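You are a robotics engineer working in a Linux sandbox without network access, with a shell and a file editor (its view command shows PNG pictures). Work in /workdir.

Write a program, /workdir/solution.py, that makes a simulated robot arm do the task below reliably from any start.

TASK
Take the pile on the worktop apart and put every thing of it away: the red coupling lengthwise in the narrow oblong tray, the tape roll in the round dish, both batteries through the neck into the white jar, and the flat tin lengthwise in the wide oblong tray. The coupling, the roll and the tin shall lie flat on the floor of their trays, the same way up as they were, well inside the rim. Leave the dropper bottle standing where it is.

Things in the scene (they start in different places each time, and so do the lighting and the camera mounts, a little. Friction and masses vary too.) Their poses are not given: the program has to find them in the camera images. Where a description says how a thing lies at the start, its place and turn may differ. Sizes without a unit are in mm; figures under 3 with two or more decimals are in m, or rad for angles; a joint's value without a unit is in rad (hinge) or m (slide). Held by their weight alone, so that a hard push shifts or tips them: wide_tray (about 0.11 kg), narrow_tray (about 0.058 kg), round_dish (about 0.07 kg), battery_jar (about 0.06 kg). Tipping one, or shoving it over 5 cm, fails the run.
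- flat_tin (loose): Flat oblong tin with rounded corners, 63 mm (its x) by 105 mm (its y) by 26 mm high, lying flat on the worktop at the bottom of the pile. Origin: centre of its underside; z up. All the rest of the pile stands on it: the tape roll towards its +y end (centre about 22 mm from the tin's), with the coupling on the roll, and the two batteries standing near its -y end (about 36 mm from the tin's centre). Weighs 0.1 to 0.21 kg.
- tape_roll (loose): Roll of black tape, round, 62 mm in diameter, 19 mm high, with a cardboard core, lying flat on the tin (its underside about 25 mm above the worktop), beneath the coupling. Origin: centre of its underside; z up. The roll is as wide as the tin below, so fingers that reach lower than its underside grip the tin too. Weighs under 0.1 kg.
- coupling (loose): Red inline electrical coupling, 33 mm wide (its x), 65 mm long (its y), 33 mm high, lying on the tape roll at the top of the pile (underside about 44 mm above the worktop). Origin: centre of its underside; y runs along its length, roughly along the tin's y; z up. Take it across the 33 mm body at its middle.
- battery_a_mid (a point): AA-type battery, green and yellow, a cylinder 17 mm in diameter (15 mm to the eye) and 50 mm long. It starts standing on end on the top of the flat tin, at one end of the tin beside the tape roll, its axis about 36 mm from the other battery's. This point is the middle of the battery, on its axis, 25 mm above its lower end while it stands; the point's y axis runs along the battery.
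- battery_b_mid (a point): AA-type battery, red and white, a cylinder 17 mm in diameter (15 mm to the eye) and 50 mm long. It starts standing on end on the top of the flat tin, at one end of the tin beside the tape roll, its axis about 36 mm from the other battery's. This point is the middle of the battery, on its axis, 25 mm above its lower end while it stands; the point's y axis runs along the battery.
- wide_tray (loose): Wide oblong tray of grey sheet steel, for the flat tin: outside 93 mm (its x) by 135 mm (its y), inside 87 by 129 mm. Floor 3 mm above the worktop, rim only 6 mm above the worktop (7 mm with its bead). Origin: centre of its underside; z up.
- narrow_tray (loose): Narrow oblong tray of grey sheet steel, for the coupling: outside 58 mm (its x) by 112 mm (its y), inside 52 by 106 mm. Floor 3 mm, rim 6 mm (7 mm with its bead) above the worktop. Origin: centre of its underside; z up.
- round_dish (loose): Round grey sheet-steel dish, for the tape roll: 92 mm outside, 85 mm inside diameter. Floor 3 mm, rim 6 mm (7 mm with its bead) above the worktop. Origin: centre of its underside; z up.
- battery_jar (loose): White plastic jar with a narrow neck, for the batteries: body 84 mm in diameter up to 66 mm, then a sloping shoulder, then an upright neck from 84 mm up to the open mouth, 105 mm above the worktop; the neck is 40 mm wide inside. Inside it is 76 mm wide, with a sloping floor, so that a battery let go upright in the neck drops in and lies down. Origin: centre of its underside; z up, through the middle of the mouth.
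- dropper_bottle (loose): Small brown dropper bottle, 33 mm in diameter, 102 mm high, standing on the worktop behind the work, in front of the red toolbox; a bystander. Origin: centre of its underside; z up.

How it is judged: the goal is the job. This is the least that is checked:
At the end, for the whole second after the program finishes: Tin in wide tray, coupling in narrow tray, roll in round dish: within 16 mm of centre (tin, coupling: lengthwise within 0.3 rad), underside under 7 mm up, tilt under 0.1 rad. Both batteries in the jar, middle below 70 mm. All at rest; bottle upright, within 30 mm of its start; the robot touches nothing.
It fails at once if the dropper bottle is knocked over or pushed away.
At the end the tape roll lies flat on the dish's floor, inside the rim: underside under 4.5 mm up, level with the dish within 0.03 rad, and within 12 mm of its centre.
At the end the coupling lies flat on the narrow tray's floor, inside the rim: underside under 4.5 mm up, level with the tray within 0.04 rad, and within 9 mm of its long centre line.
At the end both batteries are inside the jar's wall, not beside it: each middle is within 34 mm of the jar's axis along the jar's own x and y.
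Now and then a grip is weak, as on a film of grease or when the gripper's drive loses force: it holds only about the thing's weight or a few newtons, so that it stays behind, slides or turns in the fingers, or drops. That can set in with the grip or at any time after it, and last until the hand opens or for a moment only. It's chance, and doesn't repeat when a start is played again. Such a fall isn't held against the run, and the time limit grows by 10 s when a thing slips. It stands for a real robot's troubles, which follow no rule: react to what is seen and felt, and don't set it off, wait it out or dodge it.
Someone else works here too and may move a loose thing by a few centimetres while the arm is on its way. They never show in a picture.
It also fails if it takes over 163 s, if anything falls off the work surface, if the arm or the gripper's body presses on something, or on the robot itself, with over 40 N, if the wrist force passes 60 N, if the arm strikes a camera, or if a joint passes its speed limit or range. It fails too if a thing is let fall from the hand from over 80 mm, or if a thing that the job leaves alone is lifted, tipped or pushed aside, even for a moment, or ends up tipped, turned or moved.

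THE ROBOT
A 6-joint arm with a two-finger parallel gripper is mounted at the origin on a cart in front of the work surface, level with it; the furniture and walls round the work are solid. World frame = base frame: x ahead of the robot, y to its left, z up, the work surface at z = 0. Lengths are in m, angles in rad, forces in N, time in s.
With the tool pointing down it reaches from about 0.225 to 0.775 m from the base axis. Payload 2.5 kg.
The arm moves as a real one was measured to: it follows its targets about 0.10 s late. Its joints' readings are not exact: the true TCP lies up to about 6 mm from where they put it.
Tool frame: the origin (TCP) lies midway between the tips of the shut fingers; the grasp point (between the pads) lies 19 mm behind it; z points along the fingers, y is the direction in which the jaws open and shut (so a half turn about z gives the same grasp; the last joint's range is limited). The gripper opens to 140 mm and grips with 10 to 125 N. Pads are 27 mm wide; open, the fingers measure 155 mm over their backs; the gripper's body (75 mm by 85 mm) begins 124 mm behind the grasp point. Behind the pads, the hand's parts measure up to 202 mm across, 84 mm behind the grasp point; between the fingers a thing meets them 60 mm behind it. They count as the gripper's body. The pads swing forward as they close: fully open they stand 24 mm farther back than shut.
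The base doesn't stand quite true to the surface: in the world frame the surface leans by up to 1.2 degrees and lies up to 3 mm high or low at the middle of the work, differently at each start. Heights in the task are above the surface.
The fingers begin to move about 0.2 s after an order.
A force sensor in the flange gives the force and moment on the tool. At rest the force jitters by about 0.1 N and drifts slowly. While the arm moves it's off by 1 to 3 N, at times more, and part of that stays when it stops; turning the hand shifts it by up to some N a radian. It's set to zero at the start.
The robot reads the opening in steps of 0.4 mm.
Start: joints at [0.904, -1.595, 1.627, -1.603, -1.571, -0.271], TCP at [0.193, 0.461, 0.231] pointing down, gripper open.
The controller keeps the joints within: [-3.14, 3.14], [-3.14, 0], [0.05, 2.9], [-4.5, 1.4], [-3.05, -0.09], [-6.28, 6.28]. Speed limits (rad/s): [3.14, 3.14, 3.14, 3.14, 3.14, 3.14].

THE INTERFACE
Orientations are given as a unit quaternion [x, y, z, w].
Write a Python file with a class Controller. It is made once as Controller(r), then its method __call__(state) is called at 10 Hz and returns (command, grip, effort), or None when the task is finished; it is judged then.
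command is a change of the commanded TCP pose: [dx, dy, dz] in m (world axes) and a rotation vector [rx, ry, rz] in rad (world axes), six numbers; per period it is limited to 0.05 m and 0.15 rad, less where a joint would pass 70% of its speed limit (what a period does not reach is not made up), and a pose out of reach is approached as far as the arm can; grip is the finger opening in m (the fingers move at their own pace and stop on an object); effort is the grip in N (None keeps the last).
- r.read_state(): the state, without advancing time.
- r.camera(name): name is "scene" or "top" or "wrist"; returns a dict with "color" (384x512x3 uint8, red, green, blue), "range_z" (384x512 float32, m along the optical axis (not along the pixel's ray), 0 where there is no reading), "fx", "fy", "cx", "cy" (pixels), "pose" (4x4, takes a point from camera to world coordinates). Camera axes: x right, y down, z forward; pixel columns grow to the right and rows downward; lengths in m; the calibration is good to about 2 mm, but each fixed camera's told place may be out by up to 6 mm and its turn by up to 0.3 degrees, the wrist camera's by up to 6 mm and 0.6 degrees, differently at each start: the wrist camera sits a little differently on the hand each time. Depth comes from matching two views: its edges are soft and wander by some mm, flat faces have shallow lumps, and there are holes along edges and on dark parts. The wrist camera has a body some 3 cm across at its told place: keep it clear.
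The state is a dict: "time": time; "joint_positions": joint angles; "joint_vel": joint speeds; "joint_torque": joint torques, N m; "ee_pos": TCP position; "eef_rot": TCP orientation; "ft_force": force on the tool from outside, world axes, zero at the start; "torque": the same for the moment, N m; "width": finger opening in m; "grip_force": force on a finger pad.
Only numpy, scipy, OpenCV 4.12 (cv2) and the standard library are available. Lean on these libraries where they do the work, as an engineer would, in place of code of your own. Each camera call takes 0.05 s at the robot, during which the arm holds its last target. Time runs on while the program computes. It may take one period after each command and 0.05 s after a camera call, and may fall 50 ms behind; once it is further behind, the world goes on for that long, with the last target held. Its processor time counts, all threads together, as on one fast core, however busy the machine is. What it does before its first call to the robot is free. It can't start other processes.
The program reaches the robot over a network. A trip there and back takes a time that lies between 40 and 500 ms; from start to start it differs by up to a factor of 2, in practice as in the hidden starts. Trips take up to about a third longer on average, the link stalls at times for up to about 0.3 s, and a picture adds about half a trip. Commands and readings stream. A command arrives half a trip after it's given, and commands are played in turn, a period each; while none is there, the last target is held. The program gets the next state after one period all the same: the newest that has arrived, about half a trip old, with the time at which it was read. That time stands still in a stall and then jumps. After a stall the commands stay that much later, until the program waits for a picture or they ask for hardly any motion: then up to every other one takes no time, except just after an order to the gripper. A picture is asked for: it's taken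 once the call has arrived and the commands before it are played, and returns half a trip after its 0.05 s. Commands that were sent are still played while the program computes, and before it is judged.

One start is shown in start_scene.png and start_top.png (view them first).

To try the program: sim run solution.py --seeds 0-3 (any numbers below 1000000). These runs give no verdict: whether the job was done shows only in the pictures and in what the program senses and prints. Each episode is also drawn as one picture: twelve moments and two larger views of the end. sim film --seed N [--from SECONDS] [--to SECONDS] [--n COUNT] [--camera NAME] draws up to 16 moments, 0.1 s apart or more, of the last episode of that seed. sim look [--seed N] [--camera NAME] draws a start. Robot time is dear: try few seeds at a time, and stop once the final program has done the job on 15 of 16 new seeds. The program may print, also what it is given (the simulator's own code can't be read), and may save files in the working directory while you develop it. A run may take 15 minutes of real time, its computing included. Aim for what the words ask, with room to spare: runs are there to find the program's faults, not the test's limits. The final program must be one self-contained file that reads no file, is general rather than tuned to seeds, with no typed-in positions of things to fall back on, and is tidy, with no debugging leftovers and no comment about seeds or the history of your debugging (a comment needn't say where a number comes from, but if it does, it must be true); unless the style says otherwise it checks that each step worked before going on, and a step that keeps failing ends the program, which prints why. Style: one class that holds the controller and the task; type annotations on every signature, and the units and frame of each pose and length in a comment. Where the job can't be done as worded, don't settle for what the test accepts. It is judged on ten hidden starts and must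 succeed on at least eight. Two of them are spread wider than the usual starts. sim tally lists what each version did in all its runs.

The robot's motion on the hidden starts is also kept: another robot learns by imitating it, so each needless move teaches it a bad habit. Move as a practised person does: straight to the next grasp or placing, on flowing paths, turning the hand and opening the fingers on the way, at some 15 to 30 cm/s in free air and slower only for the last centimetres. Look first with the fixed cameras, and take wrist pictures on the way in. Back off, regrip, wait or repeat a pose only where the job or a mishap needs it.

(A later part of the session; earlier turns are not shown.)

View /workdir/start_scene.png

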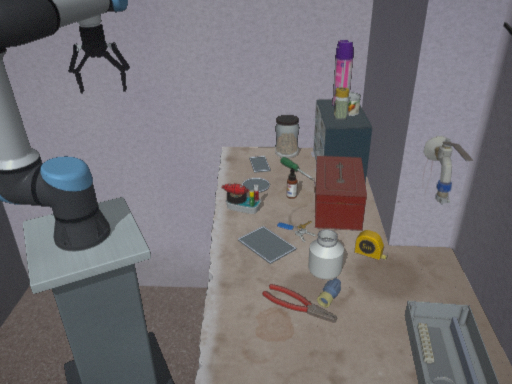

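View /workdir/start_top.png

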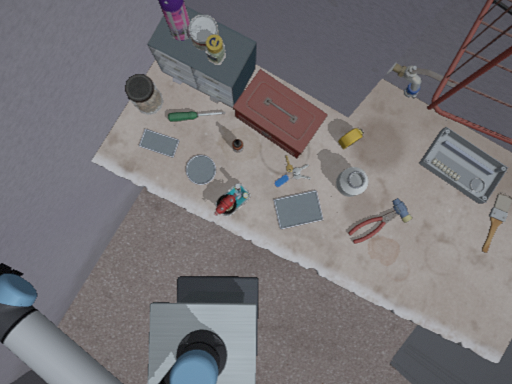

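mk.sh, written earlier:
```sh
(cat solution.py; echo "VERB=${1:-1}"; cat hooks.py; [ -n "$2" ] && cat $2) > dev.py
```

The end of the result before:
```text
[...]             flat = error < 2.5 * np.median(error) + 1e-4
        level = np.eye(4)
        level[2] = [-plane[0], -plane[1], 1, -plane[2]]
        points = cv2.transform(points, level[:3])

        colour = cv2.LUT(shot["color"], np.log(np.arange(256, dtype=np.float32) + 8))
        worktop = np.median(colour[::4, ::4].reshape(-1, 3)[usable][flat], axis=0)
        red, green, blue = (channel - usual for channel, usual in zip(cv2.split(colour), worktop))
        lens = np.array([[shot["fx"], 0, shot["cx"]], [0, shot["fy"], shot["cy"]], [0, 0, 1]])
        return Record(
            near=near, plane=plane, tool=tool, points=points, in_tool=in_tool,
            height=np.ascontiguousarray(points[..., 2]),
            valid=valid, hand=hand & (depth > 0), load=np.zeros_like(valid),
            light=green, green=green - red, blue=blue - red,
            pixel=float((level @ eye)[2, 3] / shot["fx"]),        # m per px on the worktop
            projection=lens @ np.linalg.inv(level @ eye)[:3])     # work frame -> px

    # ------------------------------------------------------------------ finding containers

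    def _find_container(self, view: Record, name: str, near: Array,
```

```bash
cd /workdir && cat solution.py | sed -n 1,560p
```

```bash
cd /workdir && cat solution.py | sed -n 561,1200p
```

```bash
cd /workdir && cat off10.py ed.py hooks.py mk.sh; ls data
```

```text
"""Take the pile apart and put the coupling, the tape roll, both batteries and the tin away.

Units: m, rad, s and N throughout.
Work frame: the robot's base frame, tilted and raised so that the worktop is z = 0.
Tool frame: origin at the TCP, z along the fingers, y the direction in which the jaws move.
Hand pose: [x, y, z, yaw, pitch] of the TCP in the work frame. Yaw is the heading of the tool's
    x axis (the camera's side), pitch lifts that axis; at pitch 0 the fingers point straight down.
Thing: .centre (m) and unit vectors .axis (along its length) and .up, in the work frame; the
    coupling also has .screws, the direction in which its screw heads face.
Container: .centre (m, of its underside) and .yaw (rad, of its length), in the work frame.
Hold: [x, z, slope, lean] of a thing in the tool frame: its centre (m), the angle (rad) by which
    its length is lifted from the tool's x axis, and its tilt (rad) from one pad to the other.
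"""
from __future__ import annotations

from itertools import product
from types import SimpleNamespace as Record
from typing import Any, Callable, Generator, Optional

import cv2
import numpy as np
from scipy.interpolate import BSpline
from scipy.optimize import least_squares
from scipy.spatial.transform import Rotation

Array = np.ndarray
Steps = Generator[None, None, Any]  # yields once per control period

# Sizes in m as the cameras see them, effort in N. outline: a quarter of the lengthwise section,
# as (along, across) from the centre, in m. room: allowed offset (along, across) in its tray, in m.
THINGS = {
    "coupling": Record(home="narrow tray", length=0.088, width=0.033, height=0.033, effort=30.0,
                       room=(0.010, 0.006),
                       outline=[(0, 0.0163), (0.007, 0.0162), (0.012, 0.0142), (0.025, 0.0127),
                                (0.030, 0.0105), (0.036, 0.0055), (0.043, 0.004), (0.043, 0)]),
    "roll": Record(home="dish", length=0.062, width=0.062, height=0.019, effort=30.0,
                   room=(0.007, 0.007),
                   outline=[(0.016, 0), (0.016, 0.0095), (0.031, 0.0095), (0.031, 0)]),
    "battery": Record(home="jar", length=0.050, width=0.017, height=0.016, effort=20.0,
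                      outline=[(0, 0.0075), (0.025, 0.0075), (0.025, 0)]),
    "tin": Record(home="wide tray", length=0.105, width=0.063, height=0.0225, effort=35.0,
                  room=(0.008, 0.008),
                  outline=[(0, 0.0112), (0.0525, 0.0112), (0.0525, 0)]),
}
# Outside sizes and the rim's height above the worktop, in m.
CONTAINERS = {
    "narrow tray": Record(length=0.112, width=0.058, round=False, rim=0.007),
    "wide tray": Record(length=0.135, width=0.093, round=False, rim=0.007),
    "dish": Record(length=0.092, width=0.092, round=True, rim=0.007),
    "jar": Record(length=0.084, width=0.084, round=True, rim=0.105),
}
# Each thing to put away, and the one to look out for while taking it.
ORDER = (("coupling", "roll"), ("roll", "battery"), ("battery", "tin"), ("battery", "tin"),
         ("tin", None))
ATTEMPTS = 6              # tries per thing before the program gives up
CONTACT = "the hand met something"
WRONG_WAY_UP = "lies with another side up"
TRAY_FLOOR = 0.003        # m above the worktop
# The jar's lip, neck and shoulder as (radius, height), in m.
JAR_OUTLINE = [(0.0215, 0.104), (0.023, 0.085), (0.024, 0.0815), (0.040, 0.0665), (0.042, 0.06)]

PERIOD = 0.1              # s
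SPEED = 0.28              # m/s in free air
ACCELERATION = 0.7        # m/s^2
TURN_RADIUS = 0.21        # m of travel that take as long as one rad of turning
PAD_HALF = 0.0135         # m, half a pad's width (tool x)
TIP_HEIGHT = 0.007        # m, fingertips above the underside of a flat thing
BATTERY_GRIP = 0.015      # m of a standing battery between the pads
COUPLING_ENDS = 0.065     # m, the coupling between the pads when it is held by its ends
MAX_PITCH = 0.9           # rad
TIGHT = 0.003             # m; with less room than this round it, the hand feels its way down
TOUCH_FORCE = 8.0         # N, ends a descent
BUMP_FORCE = 18.0         # N, ends a move through free air

MAP_CELL = 0.004          # m, height map of the surroundings
MAP_ORIGIN = np.array([0.0, -0.85])   # m, work frame
MAP_SHAPE = (250, 400)
MAP_LEVELS = np.append(np.arange(0.006, 0.136, 0.004), 0.17)   # m; above the last: a wall
UP = np.array([0.0, 0.0, 1.0, 0.0, 0.0])   # one m upward, as a change of hand pose


class Controller:
    """Looks, picks, carries, places and checks, one thing after the other."""

    def __init__(self, r: Any) -> None:
        cv2.setNumThreads(1)
        self.robot = r
        self.state: dict[str, Any] = {}
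        self.to_work = np.eye(4)      # world frame -> work frame
        self.ground = 0.0             # m, work-frame z of the worktop as the wrist camera sees it
        self.told_mount = np.eye(4)   # wrist camera frame -> tool frame, as the robot tells it
        self.mount = np.eye(4)        # the same, corrected by the sight of the fingertips
        self.pose = np.zeros(5)       # commanded hand pose, z counted from self.ground
        self.sent = np.eye(4)         # commanded tool frame -> world frame
        self.opening = 0.14           # m, commanded
        self.effort = 30.0            # N
        self.held_width = 0.0         # m, opening with a thing in the hand; 0 with none
        self.hold = np.zeros(4)       # of the thing in the hand
        self.missing_at: Optional[Array] = None   # m, work frame: where a thing went missing
        self.heights = np.zeros(MAP_SHAPE, np.float32)     # m above the worktop
        self.furniture = np.zeros(MAP_SHAPE, np.float32)   # the tall, fixed part of that map
        self.field = self._distance_field(self.heights)    # round the pose last planned
        self.obstructed: list[Array] = []   # hand poses on the way to which it met something
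        self.things: dict[str, list[Record]] = {name: [] for name in THINGS}   # as last seen
        self.containers: dict[str, Record] = {}
        self.pile = np.zeros(3)       # m, work frame: top of the pile at the start
        self.rng = np.random.default_rng(0)
        self.steps = self._job()

    def __call__(self, state: dict[str, Any]) -> Optional[tuple[Array, float, float]]:
        self.state = state
        try:
            next(self.steps)
        except StopIteration:
            return None
        except RuntimeError as reason:
            print(f"Stopped: {reason}")
            return None
        goal = np.linalg.inv(self.to_work) @ self._frame(self.pose + self.ground * UP)
        turn = Rotation.from_matrix(goal[:3, :3] @ self.sent[:3, :3].T).as_rotvec()
        command = np.concatenate([goal[:3, 3] - self.sent[:3, 3], turn])
        self.sent = goal
        return command, self.opening, self.effort

    # ------------------------------------------------------------------ the task

    def _job(self) -> Steps:
        self._survey()
        for name, following in ORDER:
            yield from self._put_away(name, following)
        yield from self._follow(self._curve([self.pose, self.pose + 0.07 * UP]))
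        print("Everything is put away.")

    def _survey(self) -> None:
        """Find the worktop, the obstacles, the containers and the top of the pile."""
        self.sent = self._measured()
        self._calibrate_wrist()
        shot = self.robot.camera("top")
        slope_x, slope_y, offset = self._view(shot, False).plane
        self.to_work[:3, :3] = Rotation.from_rotvec([-slope_y, slope_x, 0]).as_matrix()
        self.to_work[2, 3] = -offset
        self.pose = self._pose_of(self.to_work @ self.sent, 0.0)
        view = self._view(shot, False)
        self._update_map(view)
        self.furniture = np.where(self.heights > 0.115, self.heights, 0)
        missing = self._take_stock(view)
        for camera in ("top", "scene"):
            if missing:
                missing = self._take_stock(self._view(self.robot.camera(camera), False))
        if missing:
            raise RuntimeError(f"the fixed cameras do not show the {', '.join(missing)}")
        self.pile = self.things["coupling"][0].centre

    def _take_stock(self, view: Record) -> list[str]:
        """Look for the containers and the coupling within reach. Returns those still missing."""
        ahead, reach = np.array([0.5, 0.0, 0.0]), 0.7   # m, work frame: covers the arm's range
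        for name in CONTAINERS.keys() - self.containers.keys():
            seen = self._find_container(view, name, ahead, reach)
            if seen:
                self.containers[name] = seen
        if not self.things["coupling"]:
            self.things["coupling"] = self._find(view, "coupling", ahead, reach)
        missing = [name for name in CONTAINERS if name not in self.containers]
        return missing if self.things["coupling"] else missing + ["coupling"]

    def _put_away(self, name: str, following: Optional[str]) -> Steps:
        """Bring one thing home, starting afresh from wherever a mishap leaves it."""
        trouble = ""
        self.missing_at = None if self.things[name] else self.pile
        for _ in range(ATTEMPTS):
            if self.missing_at is not None and not (yield from self._search(name)):
                if name == "battery" and self._over_jar(self.missing_at, 0.03):
                    print("The battery fell at the jar's mouth and lies nowhere outside it.")
                    return
                raise RuntimeError(f"the {name} is nowhere to be seen")
            self.missing_at = None
            trouble = yield from self._pick(name, following)
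            if not trouble:
                trouble = yield from self._place(name)
            for _ in range(3):
                if trouble == WRONG_WAY_UP:
                    print(f"{self.state['time']:.1f} s, {name}: {trouble}, turning it over")
                    trouble = yield from self._turn_over()
            if not trouble:
                return
            print(f"{self.state['time']:.1f} s, {name}: {trouble}")
        raise RuntimeError(f"the {name} is not put away after {ATTEMPTS} tries ({trouble})")

    def _search(self, name: str) -> Steps:
        """Look for a missing thing, close by and then along the worktop. Returns whether found."""
        yield from self._open(max(0.06, THINGS[name].width + 0.024))
        spots = [self.missing_at, self.pile] + [home.centre for home in self.containers.values()]
        spots.sort(key=lambda spot: np.linalg.norm(spot[:2] - self.missing_at[:2]))
        for spot in [None] + spots:
            if spot is not None:
                goals = np.array([[*spot[:2], 0.19, yaw, 0.0] for yaw in self._headings(None)])
                self.field = self._distance_field(self.heights)
                best = np.argmin(self._rate(goals, self.opening)[0])
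                if (yield from self._travel(goals[best], self.opening, lift=0.03, arrival=0.0)):
                    raise RuntimeError(f"the hand met something while it looked for the {name}")
            for thing in self._find(self._look(), name, self.missing_at, 1.0):
                if all(np.linalg.norm(thing.centre - other.centre) > 0.01
                       for other in self.things[name]):
                    self.things[name].insert(0, thing)
                    return True
        return False

    def _pick(self, name: str, following: Optional[str]) -> Steps:
        """Take a thing. Returns what went wrong, or an empty string."""
        self.things[name].sort(key=lambda thing: abs(thing.axis[2]) < 0.9)   # standing ones first
        spec, thing = THINGS[name], self.things[name].pop(0)
        grasp, opening = self._plan_grasp(name, thing)
        lift = 0.04 if self.pose[2] < 0.15 else 0.0   # m, to clear what is beside the fingers
        blocked = yield from self._travel(self._above(grasp, name, thing), opening, lift)
        for _ in range(4):
            if blocked:
                raise RuntimeError(f"the hand met something on its way to the {name}")
            view = self._look()
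            seen = self._find(view, name, thing.centre, 0.09)
            if not seen:
                self.missing_at = thing.centre
                return "not seen where it was expected"
            thing = seen[0]
            self.things[name] = seen[1:] or self.things[name]
            grasp, opening = self._plan_grasp(name, thing)
            self.opening, hover = opening, self._above(grasp, name, thing)
            if self._is_over(hover):
                break
            blocked = yield from self._travel(hover, opening, lift=0.0)
        else:
            self.things[name].insert(0, thing)
            return "it does not keep still"
        if (yield from self._descend(grasp, opening)):
            self.obstructed.append(grasp)
            yield from self._follow(self._curve([self.pose, hover]), force_limit=np.inf)
            self.things[name].insert(0, thing)
            return "the fingers met something on the way down"

        self.opening, self.effort = 0.0, spec.effort
        yield
        self._erase(self.heights, name, thing)
        self._glance_at(spec.home)
        if following:
            seen = self._find(view, following, self.pile, 0.15)
            self.things[following] = seen or self.things[following]
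        self.hold = self._hold_of(name, thing, self._frame(self.pose))
        trouble = yield from self._check_grip(spec.width, opening)
        if trouble:
            self.things[name].insert(0, thing)
        return trouble

    def _check_grip(self, expected: float, opening: float) -> Steps:
        """Wait for the fingers to close on the expected width (m); if they do not, go back to
        the opening (m). Returns what went wrong, or an empty string."""
        yield from self._wait(lambda: self.state["grip_force"] > 0.6 * self.effort
                              or self.state["width"] < expected - 0.01, 1.2)
        width, force = self.state["width"], self.state["grip_force"]
        if -0.01 < width - expected < 0.005 and force > 0.6 * self.effort:
            self.held_width = width
            return ""
        yield from self._open(opening)
        return f"poor grip ({1000 * width:.0f} mm, {force:.0f} N)"

    def _glance_at(self, name: str) -> None:
        """While the fingers close, see from above whether a container has been moved."""
        known = self.containers[name]
        if known.seen_close:
            return
        shot = self.robot.camera("top")
        self.state = self.robot.read_state()
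        seen = self._find_container(self._view(shot, False), name, known.centre, 0.06)
        if seen and np.linalg.norm(seen.centre - known.centre) > 0.008:
            self.containers[name] = seen

    def _place(self, name: str) -> Steps:
        """Carry the held thing home, let go and check. Returns what went wrong, if anything."""
        home, release = THINGS[name].home, THINGS[name].width + 0.012   # m, opening
        if name == "battery" and self.hold[2] > -0.55:   # it cannot be stood upright, held thus
< truncated lines 279-304 >
...)
        else:
            raise RuntimeError(f"the {name} cannot be brought into the {home}")
        if trouble == CONTACT:
            raise RuntimeError(f"the hand met something while it carried the {name}")
        if trouble and not (home == "jar" and self._over_jar(self.missing_at, 0.01)
                            and self.missing_at[2] < goal[2] + 0.02):   # else it was in the neck
            return trouble

        self.missing_at = None
        yield from self._open(release)
        if home != THINGS[name].home:
            self.missing_at = self.containers[home].centre
            return "set down in the open, to be taken by one end"
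        return (yield from self._check_dropped_in() if home == "jar" else self._check_placed(name))

    def _turn_over(self) -> Steps:
        """Roll the coupling a quarter turn in its tray, so that its screws come towards the top:
        take it by the ends with the hand leaning over their side, and swing the hand across.
        Returns what is wrong afterwards, or an empty string."""
        opening = THINGS["coupling"].length + 0.016
        thing = self.things["coupling"].pop()
        side = thing.screws
        for look in range(4):
            grasp, release = self._plan_turn_over(thing, side, opening)
            hover = grasp + 0.04 * UP
            if look and self._is_over(hover):
                break
            if (yield from self._travel(hover, opening, lift=0.0 if look else 0.03)):
                raise RuntimeError("the hand met something on its way to the coupling")
            seen = self._find(self._look(), "coupling", thing.centre, 0.09)
            if not seen:
                self.missing_at = thing.centre
                return "not seen where it was expected"
            thing = seen[0]
            if thing.screws.any():
                side = thing.screws
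            elif not side.any():   # not on the side just looked at, so opposite or beneath
                side = self._frame(grasp)[:3, 2]
        trouble = yield from self._descend(grasp, opening)
        if not trouble:
            self.opening = 0.0
            trouble = yield from self._check_grip(COUPLING_ENDS, opening)
        if trouble:
            self.things["coupling"] = [thing]
            return trouble
        trouble = yield from self._follow(
            self._curve([grasp, grasp + 0.03 * UP, release + 0.03 * UP, release + 0.015 * UP]))
        trouble = trouble or (yield from self._descend(release, opening))
        yield from self._open(opening)
        if self.missing_at is not None:
            return trouble
        return (yield from self._check_placed("coupling"))

    def _step_back_and_find(self, name: str, home: str) -> Steps:
        """The load hides its container: look past it from further back and higher up."""
        back = -0.05 * np.array([np.cos(self.pose[3]), np.sin(self.pose[3]), -0.6, 0, 0])
        trouble = yield from self._travel(self.pose + back, self.held_width, 0.0, 0.0, name)
        if not trouble:
            seen = self._find_container(self._look(name), home, self.containers[home].centre, 0.1)
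            self.containers[home] = seen or self.containers[home]
        return trouble

    def _over_jar(self, point: Array, radius: float) -> bool:
        """Whether a work-frame point lies within a radius (m) of the jar's axis."""
        return bool(np.linalg.norm(point[:2] - self.containers["jar"].centre[:2]) < radius)

    def _check_placed(self, name: str) -> Steps:
        """See how the thing came to lie. Returns what is wrong, or an empty string."""
        spec = THINGS[name]
        home = self.containers[spec.home]
        view = self._look()
        seen = self._find(view, name, home.centre, 0.08)
        if not seen:
            yield from self._follow(self._curve([self.pose, self.pose + 0.05 * UP]))
            view = self._look()
            seen = self._find(view, name, home.centre, 0.08)
        if not seen:
            self.missing_at = home.centre
            return f"not seen in the {spec.home}"
        thing = seen[0]
        home = self._find_container(view, spec.home, home.centre, 0.015) or home
        self.containers[spec.home] = home
        to_tray = Rotation.from_euler("z", -home.yaw)
        offset = np.abs(to_tray.apply(thing.centre - home.centre)[:2])
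        askew = 0.0 if name == "roll" else abs(to_tray.apply(thing.axis)[1])
        tilt = np.arccos(min(1.0, thing.up[2]))
        raised = thing.centre[2] - spec.height / 2 - TRAY_FLOOR
        self.things[name] = [thing]
        if np.all(offset < spec.room) and askew < 0.1 and tilt < 0.06 and raised < 0.004:
            return WRONG_WAY_UP if name == "coupling" and thing.screws[2] < 0.75 else ""
        return (f"lies badly ({1000 * offset.max():.0f} mm off, {askew:.2f} rad askew, "
                f"{tilt:.2f} rad tilt, {1000 * raised:.0f} mm up)")

    def _check_dropped_in(self) -> Steps:
        """See that the battery has left the jar's mouth. Returns an empty string if so."""
        for _ in range(3):
            yield
            view = self._look()
            high = view.points[view.valid & (view.height > CONTAINERS["jar"].rim - 0.01)]
            away = np.linalg.norm(high[:, :2] - self.containers["jar"].centre[:2], axis=1)
            if (away < 0.014).sum() < 100:
                return ""
        raise RuntimeError("a battery is stuck in the jar's mouth")

    # ------------------------------------------------------------------ choosing hand poses

    def _headings(self, yaw: Optional[float]) -> Array:
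        """Hand yaws (rad) near the present one: yaw give or take half turns; for None, any."""
        if yaw is None:
            return self.pose[3] + np.arange(-12, 12) * np.pi / 12
        return yaw + np.pi * (np.round((self.pose[3] - yaw) / np.pi) + np.array([0, -1, 1]))

    def _plan_grasp(self, name: str, thing: Record) -> tuple[Array, float]:
        """The hand pose and opening (m) for a grasp that is clear of the neighbours."""
        spec = THINGS[name]
        standing = name == "battery" and abs(thing.axis[2]) > 0.9
        any_way = standing or (name == "roll" and thing.up[2] > 0.99)
        # Leaning the hand (rad) is the way out when a tall neighbour leaves no room above.
        leans = {"coupling": (0, -0.4, 0.4, -0.7, 0.7), "tin": (0, -0.4, 0.4), "roll": (0,),
                 "battery": (0,) if standing else (0, -0.2, -MAX_PITCH)}[name]
        yaws = self._headings(None if any_way else np.arctan2(thing.axis[1], thing.axis[0]))
        poses, lean_costs = [], []
        for yaw, lean in product(yaws, leans):
            along = thing.axis * np.sign(thing.axis[:2] @ [np.cos(yaw), np.sin(yaw)])
            slope = 0.0 if any_way or abs(along[2]) < 0.15 else np.arcsin(along[2])
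            # A lying battery is taken leaning over one end: a quarter turn then stands it upright.
            pitch = slope + lean + (MAX_PITCH if name == "battery" and not standing else 0)
            pitch = np.clip(pitch, -MAX_PITCH, MAX_PITCH)
            sideways, _, fingers = self._frame([0, 0, 0, yaw, pitch])[:3, :3].T
            underside = thing.centre[2] - spec.height / 2
            if standing:
                tips, lowest = thing.centre + (spec.length / 2 - BATTERY_GRIP) * UP[:3], 0.0
            elif name == "battery":
                tips = thing.centre - 0.015 * along - 0.006 * UP[:3] + PAD_HALF * sideways
                lowest = 0.0025
            else:
                tips = thing.centre + (spec.height / 2 - TIP_HEIGHT) * fingers
                lowest = max(0.009, underside + 0.005)
            tips[2] = max(tips[2], lowest + PAD_HALF * abs(np.sin(pitch)))   # the pads' low corner
            poses.append([*(tips + self._pad_setback(spec.width) * fingers), yaw, pitch])
            lean_costs.append(3 * abs(lean) + 20 * abs(lean) ** 3)
        poses = np.array(poses)
        heights = self.heights.copy()
        self._erase(heights, name, thing)
        self.field = self._distance_field(heights)
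        openings = spec.width + np.array([0.024, 0.015, 0.009])
        costs = np.array([self._rate(poses, opening)[0] for opening in openings])
        costs = costs + lean_costs + [[0], [0.5], [2]]
        which, best = np.unravel_index(np.argmin(costs), costs.shape)
        return poses[best], float(openings[which])

    def _above(self, grasp: Array, name: str, thing: Record) -> Array:
        """The hand pose from which to look before a grasp: just clear of what stands around."""
        around = min(self._tallest(grasp, 0.064), 0.078)   # m; nothing in the pile is taller
        top = max(thing.centre[2] + THINGS[name].height / 2, around, grasp[2] + 0.015)
        return np.array([*grasp[:2], top + 0.022, *grasp[3:]])

    def _plan_release(self, name: str, container: str, opening: float) -> Array:
        """The hand pose that sets the held thing in the middle of a container and leaves room
        for an opening (m)."""
        spec, home, shape = THINGS[name], self.containers[container], CONTAINERS[container]
        wanted = -np.pi / 2 if container == "jar" else 0.0   # rad, slope of the thing's length
        pitch = np.clip(wanted - self.hold[2], -MAX_PITCH, MAX_PITCH)
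        slope = pitch + self.hold[2]
        drop = (spec.length * abs(np.sin(slope)) + spec.height * abs(np.cos(slope))
                + spec.width * abs(self.hold[3])) / 2
        centre = home.centre + (TRAY_FLOOR + 0.0007 + drop) * UP[:3]
        # The pads stay above the rim; for a battery that is what sets the height.
        lowest = shape.rim + 0.002 + PAD_HALF * abs(np.sin(pitch)) \
            - self._pad_setback(self.held_width) * np.cos(pitch)
        poses = []
        for yaw in self._headings(None if shape.round or name == "battery" else home.yaw):
            tcp = centre - self._frame([0, 0, 0, yaw, pitch])[:3, [0, 2]] @ self.hold[:2]
            poses.append([*tcp[:2], max(tcp[2], lowest), yaw, pitch])
        poses = np.array(poses)
        heights = self.heights.copy()   # without the container itself
        cv2.circle(heights, self._pixel(home.centre), round(0.6 * shape.width / MAP_CELL), 0, -1)
        self.field = self._distance_field(heights)
        costs = self._rate(poses, opening)[0]
        if name == "battery" and container != "jar":   # it is to be taken again, leaning
            costs += self._rate(poses * [1, 1, 2, 1, 0] + [0, 0, 0, 0, MAX_PITCH], opening)[0]
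        return poses[np.argmin(costs)]

    def _plan_turn_over(self, thing: Record, side: Array, opening: float) -> tuple[Array, Array]:
        """Hand poses a quarter turn apart about the coupling's length, the first leaning to the
        given side (a work-frame direction; if zero, so that the camera sees one of its flanks)."""
        pairs = []
        for yaw, pitch in product(self._headings(np.arctan2(thing.axis[0], -thing.axis[1])),
                                  (-0.95, -0.785, -0.62, 0.62, 0.785, 0.95)):
            pair = np.array([[*thing.centre, yaw, pitch],
                             [*thing.centre, yaw, pitch - np.sign(pitch) * np.pi / 2]])
            fingers = self._rotations(pair)[:, :, 2]
            pair[:, 2] = max(thing.centre[2], 0.009 + PAD_HALF * np.sin(np.abs(pair[:, 4]).max()))
            pair[:, :3] += self._pad_setback(COUPLING_ENDS) * fingers
            if fingers[0, :2] @ side[:2] < 0 or (pitch < 0 and not side.any()):
                pairs.append(pair + [[0], [0.001]] * UP)
        pairs = np.array(pairs)
        heights = self.heights.copy()
        self._erase(heights, "coupling", thing)
        self.field = self._distance_field(heights)
        best = np.argmin(self._rate(pairs[:, 0], opening)[0] + self._rate(pairs[:, 1], opening)[0]
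                         + np.abs(pairs[:, 0, 4] - self.pose[4]))
        return pairs[best, 0], pairs[best, 1]

    def _above_home(self, goal: Array, container: str) -> Array:
        """The hand pose from which to look before a release, with the load well over the rim."""
        if container != "jar":
            return goal + 0.045 * UP
        lower_end = self._frame(goal)[2, [0, 2]] @ self.hold[:2] - THINGS["battery"].length / 2
        return np.array([*goal[:2], CONTAINERS["jar"].rim + 0.025 - lower_end, *goal[3:]])

    def _hold_of(self, name: str, thing: Record, tool: Array) -> Array:
        """The hold of a thing in a hand whose tool frame (4x4, to the work frame) is given."""
        centre = tool[:3, :3].T @ (thing.centre - tool[:3, 3])
        axis = tool[:3, :3].T @ thing.axis
        if abs(thing.axis[2]) < 0.15:
            slope = -np.arcsin(tool[2, 0])
        else:
            axis *= np.sign(axis[2] if abs(thing.axis[2]) > 0.9 else axis[0])
            slope = np.arctan2(-axis[2], axis[0])
        return np.array([centre[0], centre[2], 0.0 if name == "roll" else slope, 0.0])

    def _is_over(self, hover: Array) -> bool:
        """Whether the hand is near enough to a hover pose to blend the rest into its descent."""
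        error = np.abs(hover - self.pose)
        return bool(np.hypot(*error[:2]) < 0.016 and error[3:].max() < 0.3)

    def _rate(self, poses: Array, opening: float) -> tuple[Array, Array]:
        """For each hand pose (n x 5) its cost (about s) in turning, winding up, crowding and
        reaching, and the room (m) that it leaves round the hand."""
        turn = np.abs(poses[:, 3] - self.pose[3])
        winding = np.abs(poses[:, 3] - np.arctan2(poses[:, 1], poses[:, 0]))
        centres, radii, margins = self._spheres(poses, opening)
        gaps = self._distances(self.field, centres) - radii
        room = (gaps + 0.004 * (radii < 0.005)).min(1)   # the pads work within a cell of things
        stretch = np.linalg.norm(centres[:, -1] - [0, 0, 0.1625], axis=1)   # m, shoulder to wrist
        cost = (0.6 * turn + 0.6 * (turn > 0.1) + 0.1 * winding + 5 * np.maximum(0, winding - 4.5)
                + 3 * (np.maximum(0, 1 - gaps / margins) ** 3).sum(1)
                + 2000 * np.maximum(0, TIGHT - room)
                + 500 * np.maximum(0, stretch - 0.78) + 100 * np.maximum(0, 0.28 - stretch))
        for pose in self.obstructed:
            cost += 30 * (np.abs(poses - pose) < [0.015, 0.015, 0.015, 0.3, 0.1]).all(1)
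        return cost, room

    # ------------------------------------------------------------------ clearance

    @staticmethod
    def _pad_setback(opening: float) -> float:
        """How far (m) the fingertips stand behind the TCP at an opening (m)."""
        return 0.1 * (0.9988 - np.sqrt(1 - (opening / 0.2 - 0.049) ** 2))

    def _spheres(self, poses: Array, opening: float,
                 load: Optional[str] = None) -> tuple[Array, Array, Array]:
        """Spheres that fill load, hand and wrist: centres (n x k x 3, work frame), radii and
        wanted margins (k), all in m. The last sphere is the forearm's end."""
        half, tip = opening / 2, -self._pad_setback(opening)
```

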